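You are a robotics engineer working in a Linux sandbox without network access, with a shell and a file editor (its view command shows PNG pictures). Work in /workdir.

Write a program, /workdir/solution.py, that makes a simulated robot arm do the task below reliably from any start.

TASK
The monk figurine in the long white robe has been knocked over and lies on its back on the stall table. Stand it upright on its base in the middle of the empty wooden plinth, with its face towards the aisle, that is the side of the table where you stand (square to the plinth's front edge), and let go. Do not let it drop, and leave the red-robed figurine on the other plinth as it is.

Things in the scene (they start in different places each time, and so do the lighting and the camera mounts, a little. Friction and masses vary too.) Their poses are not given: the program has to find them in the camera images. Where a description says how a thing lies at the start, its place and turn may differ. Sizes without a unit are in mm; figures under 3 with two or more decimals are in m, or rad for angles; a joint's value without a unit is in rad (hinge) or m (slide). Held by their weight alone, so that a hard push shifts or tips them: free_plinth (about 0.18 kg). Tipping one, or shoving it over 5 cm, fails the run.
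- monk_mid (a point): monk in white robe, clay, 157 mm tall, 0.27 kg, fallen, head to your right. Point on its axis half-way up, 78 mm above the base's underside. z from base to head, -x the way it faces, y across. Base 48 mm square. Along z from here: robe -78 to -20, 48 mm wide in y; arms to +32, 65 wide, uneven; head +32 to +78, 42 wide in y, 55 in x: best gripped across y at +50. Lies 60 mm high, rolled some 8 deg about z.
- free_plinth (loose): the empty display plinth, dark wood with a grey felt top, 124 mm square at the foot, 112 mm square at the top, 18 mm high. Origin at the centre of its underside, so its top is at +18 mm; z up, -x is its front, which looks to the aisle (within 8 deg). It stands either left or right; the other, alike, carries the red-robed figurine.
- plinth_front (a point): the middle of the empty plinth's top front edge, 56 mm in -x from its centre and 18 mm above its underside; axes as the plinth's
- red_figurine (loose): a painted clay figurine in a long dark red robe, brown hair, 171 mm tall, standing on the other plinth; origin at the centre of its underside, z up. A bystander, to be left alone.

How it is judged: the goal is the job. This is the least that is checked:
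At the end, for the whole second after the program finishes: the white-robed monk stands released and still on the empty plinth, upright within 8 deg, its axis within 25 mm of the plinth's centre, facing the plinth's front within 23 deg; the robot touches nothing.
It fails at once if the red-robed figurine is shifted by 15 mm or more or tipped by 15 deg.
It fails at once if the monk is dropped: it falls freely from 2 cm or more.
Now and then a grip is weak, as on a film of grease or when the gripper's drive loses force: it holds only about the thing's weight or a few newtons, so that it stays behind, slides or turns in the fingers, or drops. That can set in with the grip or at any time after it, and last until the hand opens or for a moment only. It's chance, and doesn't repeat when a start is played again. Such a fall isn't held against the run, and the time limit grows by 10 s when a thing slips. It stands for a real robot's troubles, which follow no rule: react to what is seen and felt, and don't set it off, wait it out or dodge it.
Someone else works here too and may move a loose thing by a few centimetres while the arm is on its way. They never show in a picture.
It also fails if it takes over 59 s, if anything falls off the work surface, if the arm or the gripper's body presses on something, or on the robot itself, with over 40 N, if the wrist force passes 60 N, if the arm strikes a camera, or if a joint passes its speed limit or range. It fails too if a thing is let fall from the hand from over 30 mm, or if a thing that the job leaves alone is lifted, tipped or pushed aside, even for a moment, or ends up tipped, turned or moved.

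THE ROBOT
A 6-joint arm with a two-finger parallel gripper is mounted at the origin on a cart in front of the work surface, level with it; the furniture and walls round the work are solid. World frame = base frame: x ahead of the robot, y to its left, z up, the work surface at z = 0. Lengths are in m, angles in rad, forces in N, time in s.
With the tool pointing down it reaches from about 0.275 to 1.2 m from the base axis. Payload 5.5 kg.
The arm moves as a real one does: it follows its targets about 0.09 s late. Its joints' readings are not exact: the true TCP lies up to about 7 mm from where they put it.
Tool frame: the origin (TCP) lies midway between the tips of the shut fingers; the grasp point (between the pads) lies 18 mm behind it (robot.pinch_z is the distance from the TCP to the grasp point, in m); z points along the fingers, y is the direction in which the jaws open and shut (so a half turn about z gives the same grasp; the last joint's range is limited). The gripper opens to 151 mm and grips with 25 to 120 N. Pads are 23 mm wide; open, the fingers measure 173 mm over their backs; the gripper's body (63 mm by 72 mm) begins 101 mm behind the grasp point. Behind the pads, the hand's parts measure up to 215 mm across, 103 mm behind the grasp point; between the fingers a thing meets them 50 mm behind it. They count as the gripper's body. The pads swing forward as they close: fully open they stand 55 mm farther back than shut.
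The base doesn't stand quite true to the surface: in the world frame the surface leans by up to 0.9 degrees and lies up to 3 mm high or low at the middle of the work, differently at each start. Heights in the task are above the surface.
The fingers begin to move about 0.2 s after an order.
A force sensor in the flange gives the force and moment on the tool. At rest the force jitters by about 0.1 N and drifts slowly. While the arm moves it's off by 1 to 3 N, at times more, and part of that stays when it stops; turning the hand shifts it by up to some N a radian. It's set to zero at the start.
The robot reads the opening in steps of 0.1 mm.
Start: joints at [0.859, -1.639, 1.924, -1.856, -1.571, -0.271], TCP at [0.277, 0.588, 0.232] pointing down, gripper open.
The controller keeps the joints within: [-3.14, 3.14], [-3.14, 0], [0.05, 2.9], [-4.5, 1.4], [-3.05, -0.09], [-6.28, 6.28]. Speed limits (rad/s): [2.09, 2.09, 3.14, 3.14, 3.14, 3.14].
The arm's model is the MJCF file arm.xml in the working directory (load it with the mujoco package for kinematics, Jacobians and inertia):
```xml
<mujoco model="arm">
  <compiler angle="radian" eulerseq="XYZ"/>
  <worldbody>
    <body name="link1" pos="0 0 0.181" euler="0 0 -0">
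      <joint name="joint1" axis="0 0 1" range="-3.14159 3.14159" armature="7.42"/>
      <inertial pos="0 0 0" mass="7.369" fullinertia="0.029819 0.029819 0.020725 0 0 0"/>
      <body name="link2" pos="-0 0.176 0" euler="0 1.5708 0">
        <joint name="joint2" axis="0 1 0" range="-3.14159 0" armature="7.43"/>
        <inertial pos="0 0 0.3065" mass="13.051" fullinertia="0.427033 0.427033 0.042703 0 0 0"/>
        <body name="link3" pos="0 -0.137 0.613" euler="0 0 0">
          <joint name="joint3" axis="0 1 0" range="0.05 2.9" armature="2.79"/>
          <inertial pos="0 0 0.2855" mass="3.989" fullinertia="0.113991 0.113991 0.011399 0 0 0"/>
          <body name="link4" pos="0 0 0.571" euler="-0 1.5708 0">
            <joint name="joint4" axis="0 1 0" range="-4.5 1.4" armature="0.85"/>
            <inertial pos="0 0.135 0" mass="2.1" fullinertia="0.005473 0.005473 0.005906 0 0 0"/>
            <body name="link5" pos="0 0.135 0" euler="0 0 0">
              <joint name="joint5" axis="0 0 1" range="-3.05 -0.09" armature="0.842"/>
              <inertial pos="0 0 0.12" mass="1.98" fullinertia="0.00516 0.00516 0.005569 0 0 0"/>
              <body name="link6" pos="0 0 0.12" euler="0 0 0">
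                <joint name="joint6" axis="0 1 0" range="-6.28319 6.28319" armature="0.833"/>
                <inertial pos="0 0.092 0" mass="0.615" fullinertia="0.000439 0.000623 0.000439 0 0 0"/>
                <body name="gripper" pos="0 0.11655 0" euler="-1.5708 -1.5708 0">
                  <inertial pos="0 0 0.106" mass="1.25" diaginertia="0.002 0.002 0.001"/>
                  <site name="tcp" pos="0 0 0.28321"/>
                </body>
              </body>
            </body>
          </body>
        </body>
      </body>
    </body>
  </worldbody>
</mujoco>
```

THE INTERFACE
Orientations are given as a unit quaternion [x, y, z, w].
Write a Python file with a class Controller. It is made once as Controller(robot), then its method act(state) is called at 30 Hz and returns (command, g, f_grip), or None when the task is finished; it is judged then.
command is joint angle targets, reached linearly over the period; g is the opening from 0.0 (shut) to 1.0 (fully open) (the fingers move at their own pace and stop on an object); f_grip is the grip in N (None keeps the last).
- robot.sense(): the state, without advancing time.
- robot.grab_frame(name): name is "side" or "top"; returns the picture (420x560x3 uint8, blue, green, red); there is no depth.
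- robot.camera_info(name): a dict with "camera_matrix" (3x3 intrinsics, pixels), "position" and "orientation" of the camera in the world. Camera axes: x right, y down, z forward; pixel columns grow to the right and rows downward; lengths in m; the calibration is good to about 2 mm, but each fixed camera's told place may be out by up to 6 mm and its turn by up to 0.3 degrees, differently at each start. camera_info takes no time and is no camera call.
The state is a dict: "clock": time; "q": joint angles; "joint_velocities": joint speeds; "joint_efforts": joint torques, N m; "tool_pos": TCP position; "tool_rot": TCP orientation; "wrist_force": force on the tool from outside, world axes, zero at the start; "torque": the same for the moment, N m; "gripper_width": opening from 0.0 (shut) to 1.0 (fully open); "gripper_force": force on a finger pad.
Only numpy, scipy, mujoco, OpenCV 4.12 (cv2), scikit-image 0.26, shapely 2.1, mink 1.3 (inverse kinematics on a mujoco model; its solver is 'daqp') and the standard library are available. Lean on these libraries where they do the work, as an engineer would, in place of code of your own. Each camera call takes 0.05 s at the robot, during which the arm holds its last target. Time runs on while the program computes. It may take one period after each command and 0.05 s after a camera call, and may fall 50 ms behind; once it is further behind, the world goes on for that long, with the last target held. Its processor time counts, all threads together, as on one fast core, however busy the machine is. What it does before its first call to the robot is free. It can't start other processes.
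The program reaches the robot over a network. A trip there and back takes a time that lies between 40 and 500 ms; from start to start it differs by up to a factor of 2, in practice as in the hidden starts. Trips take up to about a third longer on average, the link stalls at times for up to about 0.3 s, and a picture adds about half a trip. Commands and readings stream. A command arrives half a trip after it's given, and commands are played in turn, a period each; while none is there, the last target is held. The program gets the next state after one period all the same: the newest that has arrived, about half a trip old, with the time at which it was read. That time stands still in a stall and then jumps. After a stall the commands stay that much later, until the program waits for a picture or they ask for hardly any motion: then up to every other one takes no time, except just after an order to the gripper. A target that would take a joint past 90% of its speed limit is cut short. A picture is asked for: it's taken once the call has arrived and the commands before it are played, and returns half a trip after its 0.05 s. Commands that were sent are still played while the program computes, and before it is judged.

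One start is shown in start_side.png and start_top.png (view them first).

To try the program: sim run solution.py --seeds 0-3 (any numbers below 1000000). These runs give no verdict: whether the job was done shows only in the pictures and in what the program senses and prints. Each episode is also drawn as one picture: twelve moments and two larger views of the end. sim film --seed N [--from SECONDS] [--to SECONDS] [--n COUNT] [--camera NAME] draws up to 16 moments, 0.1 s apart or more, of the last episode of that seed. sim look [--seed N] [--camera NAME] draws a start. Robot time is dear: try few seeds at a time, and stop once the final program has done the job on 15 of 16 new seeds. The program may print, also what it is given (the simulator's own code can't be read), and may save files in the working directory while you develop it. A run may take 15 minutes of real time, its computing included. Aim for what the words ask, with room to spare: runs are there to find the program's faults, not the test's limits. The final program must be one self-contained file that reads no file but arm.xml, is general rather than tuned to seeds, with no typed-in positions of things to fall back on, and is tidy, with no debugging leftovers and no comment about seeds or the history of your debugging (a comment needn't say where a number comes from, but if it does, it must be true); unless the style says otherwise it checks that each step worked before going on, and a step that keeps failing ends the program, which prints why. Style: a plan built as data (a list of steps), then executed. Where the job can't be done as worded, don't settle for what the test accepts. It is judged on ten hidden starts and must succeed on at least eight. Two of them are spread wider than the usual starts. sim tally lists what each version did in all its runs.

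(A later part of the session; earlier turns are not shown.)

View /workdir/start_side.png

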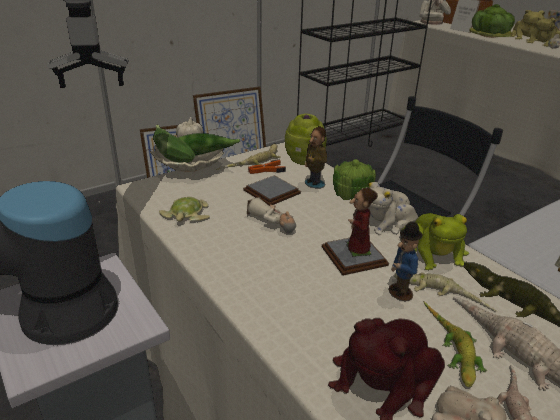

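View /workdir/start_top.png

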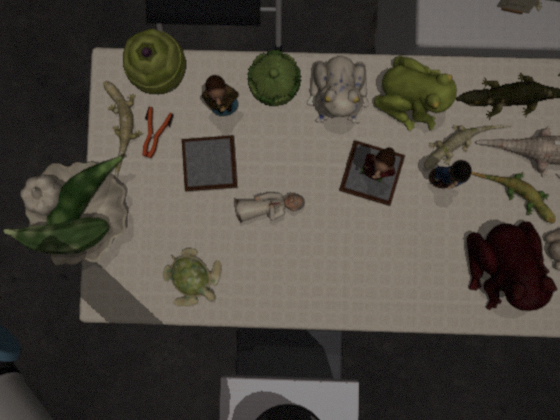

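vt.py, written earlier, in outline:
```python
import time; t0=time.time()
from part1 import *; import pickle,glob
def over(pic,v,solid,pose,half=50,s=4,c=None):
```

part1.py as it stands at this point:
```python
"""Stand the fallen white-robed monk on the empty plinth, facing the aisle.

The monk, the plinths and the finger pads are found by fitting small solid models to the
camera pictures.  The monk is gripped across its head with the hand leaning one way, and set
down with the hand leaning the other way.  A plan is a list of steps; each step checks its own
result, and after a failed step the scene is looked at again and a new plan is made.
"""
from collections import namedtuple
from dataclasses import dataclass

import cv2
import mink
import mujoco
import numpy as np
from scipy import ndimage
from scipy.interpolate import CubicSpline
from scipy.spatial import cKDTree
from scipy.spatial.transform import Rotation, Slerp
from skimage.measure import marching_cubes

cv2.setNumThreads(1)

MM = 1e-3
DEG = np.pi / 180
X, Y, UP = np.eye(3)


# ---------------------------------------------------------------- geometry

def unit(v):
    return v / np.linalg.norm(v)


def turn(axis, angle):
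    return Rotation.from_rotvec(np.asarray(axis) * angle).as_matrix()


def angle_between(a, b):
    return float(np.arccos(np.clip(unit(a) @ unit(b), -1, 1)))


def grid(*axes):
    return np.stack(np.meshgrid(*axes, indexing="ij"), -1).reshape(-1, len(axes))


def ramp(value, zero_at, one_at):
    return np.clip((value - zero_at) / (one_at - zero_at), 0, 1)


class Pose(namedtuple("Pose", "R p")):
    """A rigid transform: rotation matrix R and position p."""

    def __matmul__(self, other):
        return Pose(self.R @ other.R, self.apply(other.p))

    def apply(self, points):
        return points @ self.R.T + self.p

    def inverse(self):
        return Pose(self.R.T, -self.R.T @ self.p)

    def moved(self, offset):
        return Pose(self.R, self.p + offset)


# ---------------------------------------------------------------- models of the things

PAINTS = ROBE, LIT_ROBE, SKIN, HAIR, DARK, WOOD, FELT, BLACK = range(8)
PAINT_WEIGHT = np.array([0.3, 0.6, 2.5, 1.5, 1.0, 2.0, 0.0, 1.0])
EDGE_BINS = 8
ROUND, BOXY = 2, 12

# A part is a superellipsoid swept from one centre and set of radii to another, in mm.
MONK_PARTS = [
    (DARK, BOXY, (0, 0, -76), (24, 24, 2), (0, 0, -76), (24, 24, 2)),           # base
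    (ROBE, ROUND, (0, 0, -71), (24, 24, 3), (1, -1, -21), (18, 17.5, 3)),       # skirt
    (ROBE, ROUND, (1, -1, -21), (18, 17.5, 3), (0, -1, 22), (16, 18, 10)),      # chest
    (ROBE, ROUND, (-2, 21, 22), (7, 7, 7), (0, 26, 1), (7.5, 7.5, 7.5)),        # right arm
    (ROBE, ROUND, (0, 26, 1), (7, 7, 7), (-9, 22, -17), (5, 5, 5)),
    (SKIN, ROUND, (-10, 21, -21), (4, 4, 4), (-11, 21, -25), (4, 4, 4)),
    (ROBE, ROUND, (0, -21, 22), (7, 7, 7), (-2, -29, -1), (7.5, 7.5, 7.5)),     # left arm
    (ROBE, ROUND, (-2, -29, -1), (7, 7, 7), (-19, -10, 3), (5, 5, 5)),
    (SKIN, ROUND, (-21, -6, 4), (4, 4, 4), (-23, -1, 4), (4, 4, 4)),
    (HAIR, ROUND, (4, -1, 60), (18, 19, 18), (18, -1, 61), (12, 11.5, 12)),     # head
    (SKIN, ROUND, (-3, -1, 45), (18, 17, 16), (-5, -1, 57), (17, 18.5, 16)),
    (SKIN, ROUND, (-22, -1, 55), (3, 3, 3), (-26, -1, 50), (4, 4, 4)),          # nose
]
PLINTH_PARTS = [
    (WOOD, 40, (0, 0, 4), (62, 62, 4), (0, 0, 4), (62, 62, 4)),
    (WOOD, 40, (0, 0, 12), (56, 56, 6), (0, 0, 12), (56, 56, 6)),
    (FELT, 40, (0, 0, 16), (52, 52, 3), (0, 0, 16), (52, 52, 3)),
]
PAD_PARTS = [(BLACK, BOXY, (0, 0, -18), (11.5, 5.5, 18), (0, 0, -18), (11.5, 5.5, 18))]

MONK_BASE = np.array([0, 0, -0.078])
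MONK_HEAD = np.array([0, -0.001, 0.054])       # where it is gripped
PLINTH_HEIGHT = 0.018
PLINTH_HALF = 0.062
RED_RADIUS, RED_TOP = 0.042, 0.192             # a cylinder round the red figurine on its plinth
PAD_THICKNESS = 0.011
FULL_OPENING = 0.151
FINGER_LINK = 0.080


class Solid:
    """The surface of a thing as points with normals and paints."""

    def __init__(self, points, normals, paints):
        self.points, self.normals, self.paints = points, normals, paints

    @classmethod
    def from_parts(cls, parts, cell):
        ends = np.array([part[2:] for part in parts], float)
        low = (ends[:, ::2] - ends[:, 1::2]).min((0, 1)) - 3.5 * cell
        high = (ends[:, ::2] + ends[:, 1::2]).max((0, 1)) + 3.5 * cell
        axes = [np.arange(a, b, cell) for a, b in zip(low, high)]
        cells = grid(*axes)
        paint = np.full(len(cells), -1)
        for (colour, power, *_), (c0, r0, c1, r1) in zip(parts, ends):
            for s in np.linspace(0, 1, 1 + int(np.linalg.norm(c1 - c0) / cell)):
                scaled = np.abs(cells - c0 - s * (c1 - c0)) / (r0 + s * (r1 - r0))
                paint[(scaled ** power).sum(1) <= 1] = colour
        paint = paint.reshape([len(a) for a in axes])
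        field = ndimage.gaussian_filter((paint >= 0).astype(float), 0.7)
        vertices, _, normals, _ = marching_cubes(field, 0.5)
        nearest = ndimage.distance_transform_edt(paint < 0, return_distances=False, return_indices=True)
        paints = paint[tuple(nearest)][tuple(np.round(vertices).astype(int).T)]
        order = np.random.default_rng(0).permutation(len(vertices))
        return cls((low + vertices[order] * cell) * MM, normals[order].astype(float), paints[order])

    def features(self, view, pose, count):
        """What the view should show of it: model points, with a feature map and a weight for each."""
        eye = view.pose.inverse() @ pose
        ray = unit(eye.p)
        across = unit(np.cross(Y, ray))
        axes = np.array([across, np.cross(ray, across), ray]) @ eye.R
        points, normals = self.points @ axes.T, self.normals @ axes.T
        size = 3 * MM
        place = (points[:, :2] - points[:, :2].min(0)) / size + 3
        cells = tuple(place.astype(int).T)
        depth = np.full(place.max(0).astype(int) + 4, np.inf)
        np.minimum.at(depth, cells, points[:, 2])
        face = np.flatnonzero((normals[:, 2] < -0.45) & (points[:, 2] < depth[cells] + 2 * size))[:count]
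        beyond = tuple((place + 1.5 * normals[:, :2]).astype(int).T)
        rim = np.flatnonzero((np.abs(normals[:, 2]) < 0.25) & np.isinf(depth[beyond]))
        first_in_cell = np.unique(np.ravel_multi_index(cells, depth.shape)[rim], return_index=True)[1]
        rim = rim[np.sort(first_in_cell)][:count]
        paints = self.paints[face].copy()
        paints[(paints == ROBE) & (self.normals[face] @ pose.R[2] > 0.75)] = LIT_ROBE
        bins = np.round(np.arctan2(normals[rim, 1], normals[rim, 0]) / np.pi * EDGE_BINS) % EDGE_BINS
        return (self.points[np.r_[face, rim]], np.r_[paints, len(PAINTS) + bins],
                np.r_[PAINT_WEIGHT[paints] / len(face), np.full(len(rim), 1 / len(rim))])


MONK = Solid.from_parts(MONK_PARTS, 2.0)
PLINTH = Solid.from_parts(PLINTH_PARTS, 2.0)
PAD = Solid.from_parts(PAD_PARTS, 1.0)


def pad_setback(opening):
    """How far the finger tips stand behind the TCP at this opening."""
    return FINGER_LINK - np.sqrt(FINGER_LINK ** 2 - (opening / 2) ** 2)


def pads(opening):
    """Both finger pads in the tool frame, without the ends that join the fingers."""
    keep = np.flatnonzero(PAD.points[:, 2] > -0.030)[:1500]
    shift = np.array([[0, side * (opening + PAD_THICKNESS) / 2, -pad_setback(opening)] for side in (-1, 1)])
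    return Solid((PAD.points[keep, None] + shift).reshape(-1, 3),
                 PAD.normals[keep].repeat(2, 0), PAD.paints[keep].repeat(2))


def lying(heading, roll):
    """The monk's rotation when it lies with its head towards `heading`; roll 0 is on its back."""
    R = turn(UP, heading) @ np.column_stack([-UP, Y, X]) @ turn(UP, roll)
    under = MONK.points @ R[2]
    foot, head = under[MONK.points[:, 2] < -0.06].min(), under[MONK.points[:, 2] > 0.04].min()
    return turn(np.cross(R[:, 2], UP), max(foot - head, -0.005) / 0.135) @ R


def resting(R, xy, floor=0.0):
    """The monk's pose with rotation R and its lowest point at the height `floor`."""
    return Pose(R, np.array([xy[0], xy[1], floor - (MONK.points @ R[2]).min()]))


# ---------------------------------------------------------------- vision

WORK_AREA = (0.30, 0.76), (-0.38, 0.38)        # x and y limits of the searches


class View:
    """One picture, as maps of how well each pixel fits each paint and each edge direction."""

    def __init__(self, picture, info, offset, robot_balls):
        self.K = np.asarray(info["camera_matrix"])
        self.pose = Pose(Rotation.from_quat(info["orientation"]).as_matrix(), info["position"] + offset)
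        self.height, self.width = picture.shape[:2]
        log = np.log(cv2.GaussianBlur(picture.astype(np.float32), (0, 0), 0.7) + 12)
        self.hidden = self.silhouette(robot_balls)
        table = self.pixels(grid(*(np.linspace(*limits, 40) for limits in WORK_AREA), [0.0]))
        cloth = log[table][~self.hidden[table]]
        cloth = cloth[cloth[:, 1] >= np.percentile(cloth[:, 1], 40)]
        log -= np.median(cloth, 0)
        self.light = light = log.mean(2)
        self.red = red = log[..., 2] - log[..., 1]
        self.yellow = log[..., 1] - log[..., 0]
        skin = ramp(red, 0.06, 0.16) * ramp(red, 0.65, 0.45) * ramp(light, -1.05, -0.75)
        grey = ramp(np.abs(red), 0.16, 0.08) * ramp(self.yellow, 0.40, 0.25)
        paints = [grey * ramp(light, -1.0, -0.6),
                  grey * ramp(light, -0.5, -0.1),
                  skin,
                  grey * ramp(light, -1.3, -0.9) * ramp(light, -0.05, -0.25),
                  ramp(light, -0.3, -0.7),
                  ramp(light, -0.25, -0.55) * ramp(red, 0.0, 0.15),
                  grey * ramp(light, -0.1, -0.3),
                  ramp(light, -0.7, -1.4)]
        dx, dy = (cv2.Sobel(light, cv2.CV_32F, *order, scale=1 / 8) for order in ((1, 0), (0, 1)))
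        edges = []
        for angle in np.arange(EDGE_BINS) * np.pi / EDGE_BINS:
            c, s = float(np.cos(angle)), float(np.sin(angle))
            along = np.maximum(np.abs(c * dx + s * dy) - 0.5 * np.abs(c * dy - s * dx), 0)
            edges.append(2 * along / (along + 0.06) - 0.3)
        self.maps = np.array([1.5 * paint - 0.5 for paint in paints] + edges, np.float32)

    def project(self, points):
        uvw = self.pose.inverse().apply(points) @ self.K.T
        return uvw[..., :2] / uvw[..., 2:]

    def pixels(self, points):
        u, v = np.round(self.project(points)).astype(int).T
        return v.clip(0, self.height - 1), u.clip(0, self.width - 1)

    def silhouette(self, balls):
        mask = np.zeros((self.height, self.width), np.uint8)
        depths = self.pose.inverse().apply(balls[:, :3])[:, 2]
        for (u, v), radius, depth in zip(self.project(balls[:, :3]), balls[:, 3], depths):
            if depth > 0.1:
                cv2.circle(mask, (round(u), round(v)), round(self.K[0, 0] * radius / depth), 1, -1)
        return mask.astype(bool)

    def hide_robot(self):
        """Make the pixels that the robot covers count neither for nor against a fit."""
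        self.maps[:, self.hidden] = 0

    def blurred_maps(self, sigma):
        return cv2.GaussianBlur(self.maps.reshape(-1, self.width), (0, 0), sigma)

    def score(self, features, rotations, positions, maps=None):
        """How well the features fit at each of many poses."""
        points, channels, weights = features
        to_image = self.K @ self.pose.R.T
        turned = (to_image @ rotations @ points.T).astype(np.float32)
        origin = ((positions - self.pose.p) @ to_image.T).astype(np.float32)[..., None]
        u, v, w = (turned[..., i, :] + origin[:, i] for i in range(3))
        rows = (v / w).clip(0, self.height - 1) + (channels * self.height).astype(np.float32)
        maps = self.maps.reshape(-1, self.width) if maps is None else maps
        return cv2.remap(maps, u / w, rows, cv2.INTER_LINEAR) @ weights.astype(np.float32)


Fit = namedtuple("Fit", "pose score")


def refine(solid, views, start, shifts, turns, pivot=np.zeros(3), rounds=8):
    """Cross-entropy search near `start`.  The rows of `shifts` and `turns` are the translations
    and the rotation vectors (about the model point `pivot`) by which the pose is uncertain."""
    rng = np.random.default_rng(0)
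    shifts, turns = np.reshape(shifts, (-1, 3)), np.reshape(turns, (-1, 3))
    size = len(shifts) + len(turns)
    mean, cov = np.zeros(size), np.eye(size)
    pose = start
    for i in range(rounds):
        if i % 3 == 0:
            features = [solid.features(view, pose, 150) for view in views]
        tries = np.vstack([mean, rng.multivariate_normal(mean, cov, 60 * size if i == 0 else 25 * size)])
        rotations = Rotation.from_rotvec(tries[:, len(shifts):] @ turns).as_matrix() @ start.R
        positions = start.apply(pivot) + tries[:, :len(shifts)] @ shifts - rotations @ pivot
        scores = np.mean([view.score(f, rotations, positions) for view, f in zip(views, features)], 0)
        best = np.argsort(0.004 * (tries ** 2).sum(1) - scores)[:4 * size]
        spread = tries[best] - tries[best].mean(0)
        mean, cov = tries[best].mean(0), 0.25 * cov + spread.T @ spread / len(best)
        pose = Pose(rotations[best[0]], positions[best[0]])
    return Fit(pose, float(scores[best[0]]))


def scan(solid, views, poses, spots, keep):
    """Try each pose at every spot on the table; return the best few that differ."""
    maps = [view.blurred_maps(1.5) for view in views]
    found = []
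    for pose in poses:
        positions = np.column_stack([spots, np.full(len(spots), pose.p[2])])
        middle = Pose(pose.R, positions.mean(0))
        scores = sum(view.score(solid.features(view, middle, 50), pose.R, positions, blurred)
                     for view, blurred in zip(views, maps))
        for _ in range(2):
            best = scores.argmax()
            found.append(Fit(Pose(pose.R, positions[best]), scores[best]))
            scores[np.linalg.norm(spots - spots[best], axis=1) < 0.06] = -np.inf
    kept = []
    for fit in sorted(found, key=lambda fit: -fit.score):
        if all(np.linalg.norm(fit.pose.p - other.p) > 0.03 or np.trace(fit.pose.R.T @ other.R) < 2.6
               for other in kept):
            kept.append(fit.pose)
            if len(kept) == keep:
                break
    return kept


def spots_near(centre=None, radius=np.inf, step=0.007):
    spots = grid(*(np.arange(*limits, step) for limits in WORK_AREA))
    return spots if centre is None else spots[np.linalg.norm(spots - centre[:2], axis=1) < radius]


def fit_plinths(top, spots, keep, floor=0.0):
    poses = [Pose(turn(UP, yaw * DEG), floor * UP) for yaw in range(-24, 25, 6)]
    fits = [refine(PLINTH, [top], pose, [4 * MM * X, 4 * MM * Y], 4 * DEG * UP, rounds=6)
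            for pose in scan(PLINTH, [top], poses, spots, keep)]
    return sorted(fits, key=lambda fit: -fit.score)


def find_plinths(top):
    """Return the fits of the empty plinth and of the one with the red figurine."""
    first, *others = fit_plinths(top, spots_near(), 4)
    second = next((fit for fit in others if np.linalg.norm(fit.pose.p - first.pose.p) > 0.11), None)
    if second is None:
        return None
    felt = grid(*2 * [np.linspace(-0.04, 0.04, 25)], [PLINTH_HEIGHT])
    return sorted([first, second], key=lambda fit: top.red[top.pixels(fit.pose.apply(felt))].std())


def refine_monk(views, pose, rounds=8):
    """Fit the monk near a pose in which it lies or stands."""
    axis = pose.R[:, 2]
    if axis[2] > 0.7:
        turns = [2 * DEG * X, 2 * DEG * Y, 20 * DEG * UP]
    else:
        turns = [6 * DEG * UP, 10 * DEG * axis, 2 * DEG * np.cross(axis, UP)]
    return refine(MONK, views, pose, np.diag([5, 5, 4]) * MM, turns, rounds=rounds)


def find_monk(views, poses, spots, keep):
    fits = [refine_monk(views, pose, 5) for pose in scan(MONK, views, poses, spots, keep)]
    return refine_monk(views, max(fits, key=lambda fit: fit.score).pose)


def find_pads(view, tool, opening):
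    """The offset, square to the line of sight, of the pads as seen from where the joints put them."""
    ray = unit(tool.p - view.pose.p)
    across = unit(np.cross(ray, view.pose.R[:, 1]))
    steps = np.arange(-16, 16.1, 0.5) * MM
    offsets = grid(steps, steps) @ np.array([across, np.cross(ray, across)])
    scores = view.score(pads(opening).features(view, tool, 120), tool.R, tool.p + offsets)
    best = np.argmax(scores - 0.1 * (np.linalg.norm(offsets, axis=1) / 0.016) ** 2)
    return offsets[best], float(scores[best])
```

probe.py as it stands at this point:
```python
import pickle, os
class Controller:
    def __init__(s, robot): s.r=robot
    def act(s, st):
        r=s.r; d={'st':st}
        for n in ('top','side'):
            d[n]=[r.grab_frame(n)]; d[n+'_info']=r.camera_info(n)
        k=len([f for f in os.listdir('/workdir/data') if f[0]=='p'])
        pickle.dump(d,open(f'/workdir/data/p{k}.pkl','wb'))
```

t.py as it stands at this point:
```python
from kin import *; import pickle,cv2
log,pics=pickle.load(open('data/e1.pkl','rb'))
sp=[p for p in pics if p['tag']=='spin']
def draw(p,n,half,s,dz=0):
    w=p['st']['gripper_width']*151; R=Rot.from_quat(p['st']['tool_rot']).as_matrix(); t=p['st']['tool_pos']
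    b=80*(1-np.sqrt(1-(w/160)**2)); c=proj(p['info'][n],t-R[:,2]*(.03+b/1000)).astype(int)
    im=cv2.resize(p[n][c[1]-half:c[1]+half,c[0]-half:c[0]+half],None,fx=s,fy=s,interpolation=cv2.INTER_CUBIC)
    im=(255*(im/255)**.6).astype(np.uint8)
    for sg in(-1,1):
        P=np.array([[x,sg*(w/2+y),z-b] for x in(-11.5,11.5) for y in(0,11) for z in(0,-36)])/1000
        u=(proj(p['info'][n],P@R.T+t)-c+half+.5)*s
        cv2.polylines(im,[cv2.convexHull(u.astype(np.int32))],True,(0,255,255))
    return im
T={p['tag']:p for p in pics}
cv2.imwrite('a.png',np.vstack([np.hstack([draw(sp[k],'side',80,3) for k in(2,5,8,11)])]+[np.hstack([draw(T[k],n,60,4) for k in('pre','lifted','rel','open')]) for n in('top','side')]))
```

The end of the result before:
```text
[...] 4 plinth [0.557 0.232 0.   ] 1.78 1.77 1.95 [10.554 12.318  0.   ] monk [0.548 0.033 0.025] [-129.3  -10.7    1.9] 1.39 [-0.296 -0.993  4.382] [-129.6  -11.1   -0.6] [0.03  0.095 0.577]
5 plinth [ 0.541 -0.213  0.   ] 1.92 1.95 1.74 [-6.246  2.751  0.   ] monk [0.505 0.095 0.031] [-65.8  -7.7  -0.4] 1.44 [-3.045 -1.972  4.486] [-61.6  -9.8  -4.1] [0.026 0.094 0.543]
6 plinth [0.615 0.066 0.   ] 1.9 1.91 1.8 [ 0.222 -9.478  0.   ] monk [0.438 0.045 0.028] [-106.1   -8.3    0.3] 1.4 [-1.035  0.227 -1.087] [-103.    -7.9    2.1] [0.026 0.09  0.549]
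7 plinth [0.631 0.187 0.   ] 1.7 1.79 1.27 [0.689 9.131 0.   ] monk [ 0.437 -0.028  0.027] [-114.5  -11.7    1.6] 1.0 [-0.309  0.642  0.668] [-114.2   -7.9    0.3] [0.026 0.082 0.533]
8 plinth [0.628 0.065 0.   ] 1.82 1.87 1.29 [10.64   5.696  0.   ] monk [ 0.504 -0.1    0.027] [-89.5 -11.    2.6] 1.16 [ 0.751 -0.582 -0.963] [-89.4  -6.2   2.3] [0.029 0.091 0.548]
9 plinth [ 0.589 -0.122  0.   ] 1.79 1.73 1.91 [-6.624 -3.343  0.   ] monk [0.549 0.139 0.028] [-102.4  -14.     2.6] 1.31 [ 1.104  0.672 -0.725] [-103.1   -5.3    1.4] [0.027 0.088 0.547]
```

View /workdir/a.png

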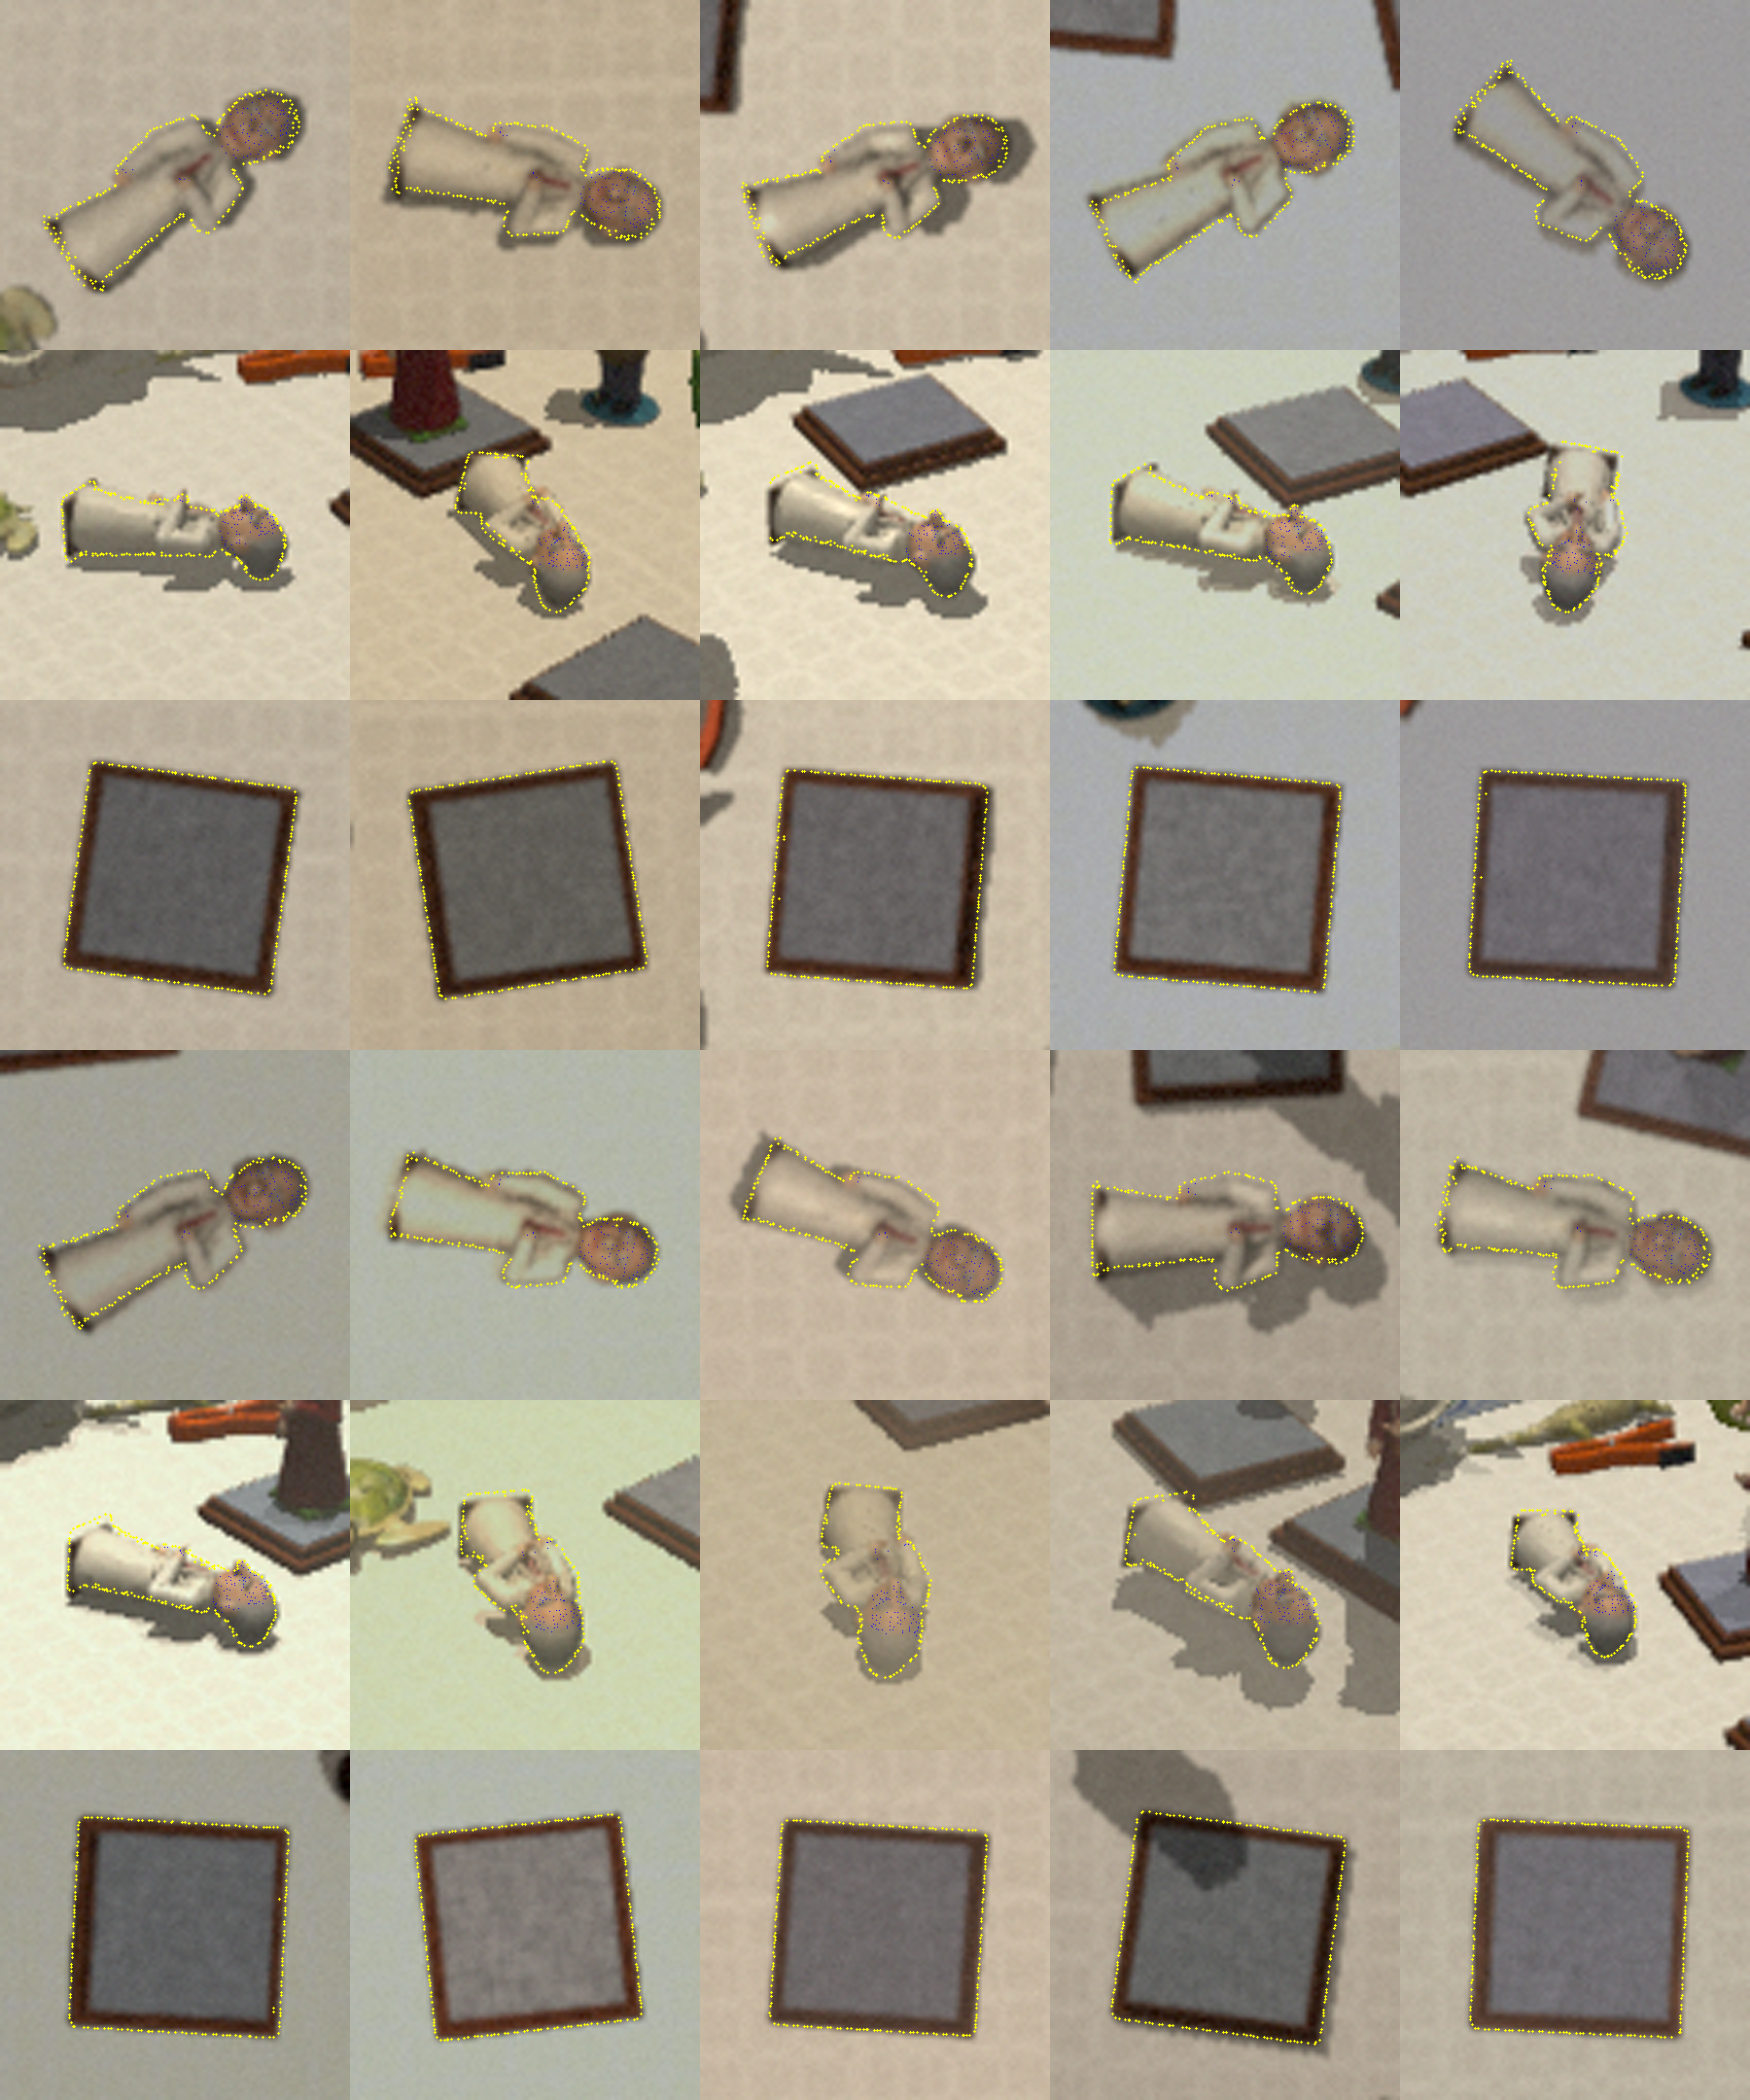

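```bash
cd /workdir; python - <<'E'
s=open('part1.py').read()
s=s[:s.index('def find_pads')]
s=s.replace('from dataclasses import dataclass\n','')
s=s.replace('''    def __init__(self, picture, info, offset, robot_balls):''','''    def __init__(self, picture, info, offset):''')
s=s.replace('''        log = np.log(cv2.GaussianBlur(picture.astype(np.float32), (0, 0), 0.7) + 12)
        self.hidden = self.silhouette(robot_balls)
        table = self.pixels(grid(*(np.linspace(*limits, 40) for limits in WORK_AREA), [0.0]))
        cloth = log[table][~self.hidden[table]]
        cloth = cloth[cloth[:, 1] >= np.percentile(cloth[:, 1], 40)]
        log -= np.median(cloth, 0)
''','''        self.hidden = np.zeros(picture.shape[:2], bool)
        smooth = cv2.GaussianBlur(picture.astype(np.float32), (0, 0), 0.7)
        black = np.percentile(smooth[::3, ::3], 0.5)
        log = np.log(np.maximum(smooth - black, 0) + 18, dtype=np.float32)
        table = log[self.pixels(grid(*(np.linspace(*limits, 40) for limits in WORK_AREA), [0.0]))]
        log -= np.median(table[table[:, 1] >= np.median(table[:, 1])], 0)       # relative to the lit cloth
''')
a=s.index('    def silhouette'); b=s.index('    def blurred_maps')
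s=s[:a]+'''    def hide(self, balls, subject):
        """Make pixels covered by balls that are not behind `subject` count neither for nor against a fit."""
        mask = np.zeros(self.hidden.shape, np.uint8)
        depths = (balls[:, :3] - self.pose.p) @ self.pose.R[:, 2]
        limit = (subject - self.pose.p) @ self.pose.R[:, 2] + 0.03
        for (u, v), radius, depth in zip(self.project(balls[:, :3]), balls[:, 3], depths):
            if 0.1 < depth < limit:
                cv2.circle(mask, (round(u), round(v)), round(self.K[0, 0] * radius / depth), 1, -1)
        self.hidden = mask.astype(bool)
        self.maps[:, self.hidden] = 0

    def not_cloth(self):
        """Pixels that show neither the cloth nor a shadow on it."""
        shade = np.maximum(-self.light, 0)
        odd = (np.abs(self.red) > 0.06 + 0.1 * shade) | (np.abs(self.yellow) > 0.1 + 0.2 * shade) | (shade > 0.85)
        rough = np.abs(self.light - cv2.medianBlur(self.light, 5)) > 0.04
        mask = cv2.morphologyEx((odd | rough).astype(np.uint8), cv2.MORPH_CLOSE, np.ones((3, 3)))
        return cv2.morphologyEx(mask, cv2.MORPH_OPEN, np.ones((4, 4))).astype(bool)

'''+s[b:]
s=s.replace('''Fit = namedtuple("Fit", "pose score")
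''','''class Fit(namedtuple("Fit", "pose score seen")):
    """A fitted pose, its score, and the share of the model that the robot does not hide."""

    def convincing(self, threshold):
        return self.seen > 0.25 and self.score > threshold * self.seen
''')
s=s.replace('''    return Fit(pose, float(scores[best[0]]))''','''    hidden = [np.average(view.hidden[view.pixels(pose.apply(points))], weights=weights)
              for view, (points, _, weights) in zip(views, features)]
    return Fit(pose, float(scores[best[0]]), 1 - np.mean(hidden))''')
s=s.replace("found.append(Fit(Pose(pose.R, positions[best]), scores[best]))","found.append((scores[best], Pose(pose.R, positions[best])))")
s=s.replace('''    for fit in sorted(found, key=lambda fit: -fit.score):
        if all(np.linalg.norm(fit.pose.p - other.p) > 0.03 or np.trace(fit.pose.R.T @ other.R) < 2.6
               for other in kept):
            kept.append(fit.pose)''','''    for _, pose in sorted(found, key=lambda entry: -entry[0]):
        if all(np.linalg.norm(pose.p - other.p) > 0.03 or np.trace(pose.R.T @ other.R) < 2.6 for other in kept):
            kept.append(pose)''')
a=s.index('def fit_plinths')
s=s[:a]+'''def best_of(fits):
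    return max(fits, key=lambda fit: fit.score)


def fit_plinths(views, spots, keep):
    poses = [Pose(turn(UP, yaw * DEG), np.zeros(3)) for yaw in range(-30, 31, 6)]
    return [refine(PLINTH, views, pose, [4 * MM * X, 4 * MM * Y], 4 * DEG * UP, rounds=6)
            for pose in scan(PLINTH, views, poses, spots, keep)]


def find_plinths(top):
    """The fits of the empty plinth and of the one with the red figurine, in that order."""
    fits = fit_plinths([top], spots_near(), 4)
    first = best_of(fits)
    others = [fit for fit in fits if np.linalg.norm(fit.pose.p - first.pose.p) > 0.11]
    if not others or not best_of(others).convincing(PLINTH_SCORE):
        raise StepFailed("cannot see both plinths")
    felt = grid(*2 * [np.linspace(-0.04, 0.04, 25)], [PLINTH_HEIGHT])
    return sorted([first, best_of(others)], key=lambda fit: top.red[top.pixels(fit.pose.apply(felt))].std())


def is_upright(monk):
    return monk.R[2, 2] > 0.7


def refine_monk(views, pose, rounds=8):
    """Fit the monk near a pose in which it lies or stands."""
    axis = pose.R[:, 2]
    if is_upright(pose):
        turns = [2 * DEG * X, 2 * DEG * Y, 15 * DEG * UP]
    else:
        turns = [6 * DEG * UP, 10 * DEG * axis, 3 * DEG * np.cross(axis, UP)]
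    return refine(MONK, views, pose, 5 * MM * np.eye(3), turns, rounds=rounds)


def find_monk(views, poses, spots, keep):
    fits = [refine_monk(views, pose, 5) for pose in scan(MONK, views, poses, spots, keep)]
    return refine_monk(views, best_of(fits).pose)


def find_monk_anyhow(views, spots):
    """Find the monk after a fall: lying on any side, or standing on the table or a plinth."""
    down = [resting(lying(heading * DEG, roll * DEG), (0, 0))
            for heading in range(0, 360, 15) for roll in range(0, 360, 90)]
    up = [resting(turn(UP, yaw * DEG), (0, 0), floor) for yaw in range(0, 360, 45) for floor in (0, PLINTH_HEIGHT)]
    return best_of([find_monk(views, down, spots, 6), find_monk(views, up, spots, 3)])


def fit_held_monk(views, expected, jaw_axis):
    """Fit the monk in the fingers, where it may have swung about the jaw axis or slid."""
    head = expected.apply(MONK_HEAD)
    shifts = 3 * MM * np.eye(3)
    turns = [5 * DEG * jaw_axis, 4 * DEG * expected.R[:, 2], 1.5 * DEG * np.cross(jaw_axis, expected.R[:, 2])]
    fit = refine(MONK, views, expected, shifts, turns, MONK_HEAD)
    if fit.convincing(MONK_SURE):
        return fit
    swung = [turn(jaw_axis, swing * DEG) @ expected.R for swing in (-45, -30, -15, 0, 15, 30, 45)]
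    other = best_of(refine(MONK, views, Pose(R, head - R @ MONK_HEAD), 2 * shifts, turns, MONK_HEAD, 5) for R in swung)
    return refine(MONK, views, other.pose, shifts, turns, MONK_HEAD) if other.score > fit.score + 0.08 else fit


def fit_pads(views, tool, opening, doubt):
    """Fit the finger pads near where the joints put them; `doubt` is how far off that may be."""
    solid = pads(opening)
    offsets = grid(*3 * [np.linspace(-2.5, 2.5, 17)])
    scores = np.mean([view.score(solid.features(view, tool, 60), tool.R, tool.p + offsets * doubt)
                      for view in views], 0)
    best = offsets[np.argmax(scores - 0.03 * (offsets ** 2).sum(1))]
    return refine(solid, views, tool.moved(best * doubt), MM * np.eye(3), [], rounds=3)


def carve_clutter(views, monk, plinths):
    """Points that no camera sees as free, leaving out the monk and the plinths."""
    cell = 0.01
    axes = np.arange(0.27, 0.9, cell), np.arange(-0.62, 0.6, cell), np.arange(cell / 2, 0.2, cell)
    cells = grid(*axes)
    top, side = views
    known = np.zeros(top.hidden.shape, np.uint8)
    known[top.pixels(np.vstack([monk.apply(MONK.points)] + [plinth.apply(PLINTH.points) for plinth in plinths]))] = 1
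    things = top.not_cloth() & ~cv2.dilate(known, np.ones((9, 9))).astype(bool)
    full = (things[top.pixels(cells)] & side.not_cloth()[side.pixels(cells)]).reshape([len(a) for a in axes])
    full = ndimage.binary_opening(full, np.ones((2, 2, 1)))
    labels = ndimage.label(full)[0]
    grounded = full & np.isin(labels, labels[:, :, :2])
    return cells[(grounded & ~ndimage.binary_erosion(grounded)).ravel()]
'''
s=s.replace('''# ---------------------------------------------------------------- geometry
''','''class StepFailed(Exception):
    """A step's check did not pass."""


# ---------------------------------------------------------------- geometry
''')
s=s.replace('''# x and y limits of the searches
''','''# x and y limits of the searches
PLINTH_SCORE, PADS_SCORE = 0.9, 0.9            # least scores of believable fits
MONK_SCORE, MONK_SURE = 0.7, 1.0
''')
open('part1.py','w').write(s)
E
cat > vt2.py <<'E'
from vt import *
o=[]
for k in range(10):
    d=pickle.load(open(f'data/p{k}.pkl','rb'))
    V=[View(d[n][0],d[n+'_info'],np.zeros(3)) for n in('top','side')]
    fr,rd=find_plinths(V[0])
    s=refine(PLINTH,V[1:],fr.pose,[7*MM*X,7*MM*Y],[]); V[1].pose=V[1].pose.moved(fr.pose.p-s.pose.p)
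    f=find_monk(V,[resting(lying(h*DEG,0),(0,0)) for h in range(-180,180,12)],spots_near(),3); t3=time.time()
    g=find_monk_anyhow(V,spots_near(f.pose.p+.05,.22,.008)); t4=time.time()
    w=find_monk_anyhow(V,np.array([p for p in spots_near(step=.008) if np.linalg.norm(p-f.pose.p[:2])>.14])); t5=time.time()
    C=carve_clutter(V,f.pose,[fr.pose,rd.pose])
    print(k,round(fr.score,2),round(s.score,2),'monk',f.pose.p,rp(f.pose.R),round(f.score,2),'any',g.pose.p,rp(g.pose.R),round(g.score,2),'false',round(w.score,2),w.pose.p,len(C),round(t4-t3,2),round(time.time()-t5,2))
    im=d['top'][0].copy(); C=C[np.argsort(C[:,2])]; col=cv2.applyColorMap((C[:,2]/.2*255).astype(np.uint8)[:,None],cv2.COLORMAP_JET)[:,0]
    for u,c in zip(V[0].project(C*[1,1,0]),col): cv2.circle(im,tuple(u.astype(int)),1,c.tolist(),-1)
    o.append(im[20:350])
cv2.imwrite('a.png',np.vstack([np.hstack(o[i*3:i*3+3]) for i in range(3)]))
log,pics=pickle.load(open('data/e1.pkl','rb'))
for p in pics:
    if p['tag']=='spin': continue
    V=[View(p[n],p['info'][n],np.zeros(3)) for n in('top','side')]
    if p['tag']=='start':
        fr,rd=find_plinths(V[0]); off=fr.pose.p-refine(PLINTH,V[1:],fr.pose,[7*MM*X,7*MM*Y],[]).pose.p; continue
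    V[1].pose=V[1].pose.moved(off); T=Pose(Rotation.from_quat(p['st']['tool_rot']).as_matrix(),p['st']['tool_pos']); t0=time.time()
    f=fit_pads(V,T,p['st']['gripper_width']*.151,.006); print(p['tag'],(f.pose.p-T.p)*1e3,f.score,time.time()-t0)
E
OMP_NUM_THREADS=1 python vt2.py
```

View /workdir/a.png

```text
import 0.9994297027587891
0 1.88 2.01 monk [0.466 0.132 0.03 ] [-54.6  -7.    1.2] 1.29 any [0.466 0.131 0.031] [-55.2 -10.7  -0.2] 1.28 false 1.19 [ 0.68  -0.145  0.103] 10970 0.91 0.02
1 1.87 1.92 monk [0.589 0.043 0.024] [-106.5  -16.7    1.8] 1.43 any [0.589 0.043 0.022] [-106.3  -18.9    3.6] 1.43 false 1.09 [0.627 0.229 0.103] 11391 0.91 0.02
2 1.97 1.97 monk [0.48  0.091 0.032] [-71.4  -1.6  -5.4] 1.34 any [0.48  0.091 0.032] [-71.9  -3.3  -5.3] 1.33 false 1.08 [ 0.672 -0.131  0.104] 11359 0.92 0.02
3 1.89 1.93 monk [0.513 0.033 0.027] [-62.9 -12.7   1.6] 1.48 any [0.516 0.035 0.027] [-66.6  -9.7   2.2] 1.47 false 1.16 [ 0.634 -0.104  0.106] 14490 0.92 0.02
4 1.83 1.98 monk [0.547 0.032 0.026] [-129.4   -9.5    1.7] 1.37 any [0.546 0.031 0.027] [-129.1   -6.5    2. ] 1.38 false 1.15 [ 0.638 -0.175  0.102] 12011 0.8 0.02
5 1.91 1.85 monk [0.504 0.096 0.031] [-65.6  -7.6  -1. ] 1.42 any [0.504 0.095 0.032] [-65.4  -6.6  -0.9] 1.41 false 0.99 [0.632 0.177 0.104] 15593 0.83 0.02
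6 1.9 1.89 monk [0.439 0.046 0.027] [-106.1   -6.9    0.9] 1.41 any [0.438 0.045 0.027] [-105.7   -8.8    0.7] 1.42 false 0.92 [0.729 0.367 0.023] 19239 0.93 0.02
7 1.71 1.53 monk [ 0.437 -0.028  0.027] [-114.3  -10.6    1.7] 1.08 any [ 0.437 -0.028  0.028] [-114.5  -12.3    1.6] 1.07 false 1.17 [ 0.653 -0.181  0.106] 11014 1.01 0.02
8 1.83 1.57 monk [ 0.504 -0.1    0.027] [-89.5 -10.7   2.2] 1.25 any [ 0.504 -0.1    0.027] [-89.4  -8.7   2.1] 1.24 false 0.82 [0.707 0.337 0.046] 11438 0.89 0.02
9 1.87 1.95 monk [0.549 0.14  0.027] [-102.4  -14.4    2. ] 1.36 any [0.549 0.14  0.027] [-102.7  -13.7    2.1] 1.37 false 0.96 [0.671 0.062 0.105] 11494 0.89 0.02
pre [ 2.553  0.772 -2.518] 1.8973720073699951 0.01222085952758789
at [ 1.272 -1.653 -0.276] 1.972644567489624 0.011944770812988281
closed [ 1.646 -1.238 -0.327] 1.8591301441192627 0.01158452033996582
lifted [ 1.901 -0.27  -2.41 ] 1.8725829124450684 0.011795997619628906
hover [-1.763  1.975  0.703] 2.029712677001953 0.011758565902709961
touch [-1.421  2.122 -2.696] 2.0657496452331543 0.012237310409545898
rel [ 0.269  0.335 -3.357] 2.0830752849578857 0.01169896125793457
open [ 1.842  1.847 -5.379] 1.7369694709777832 0.011876583099365234
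```

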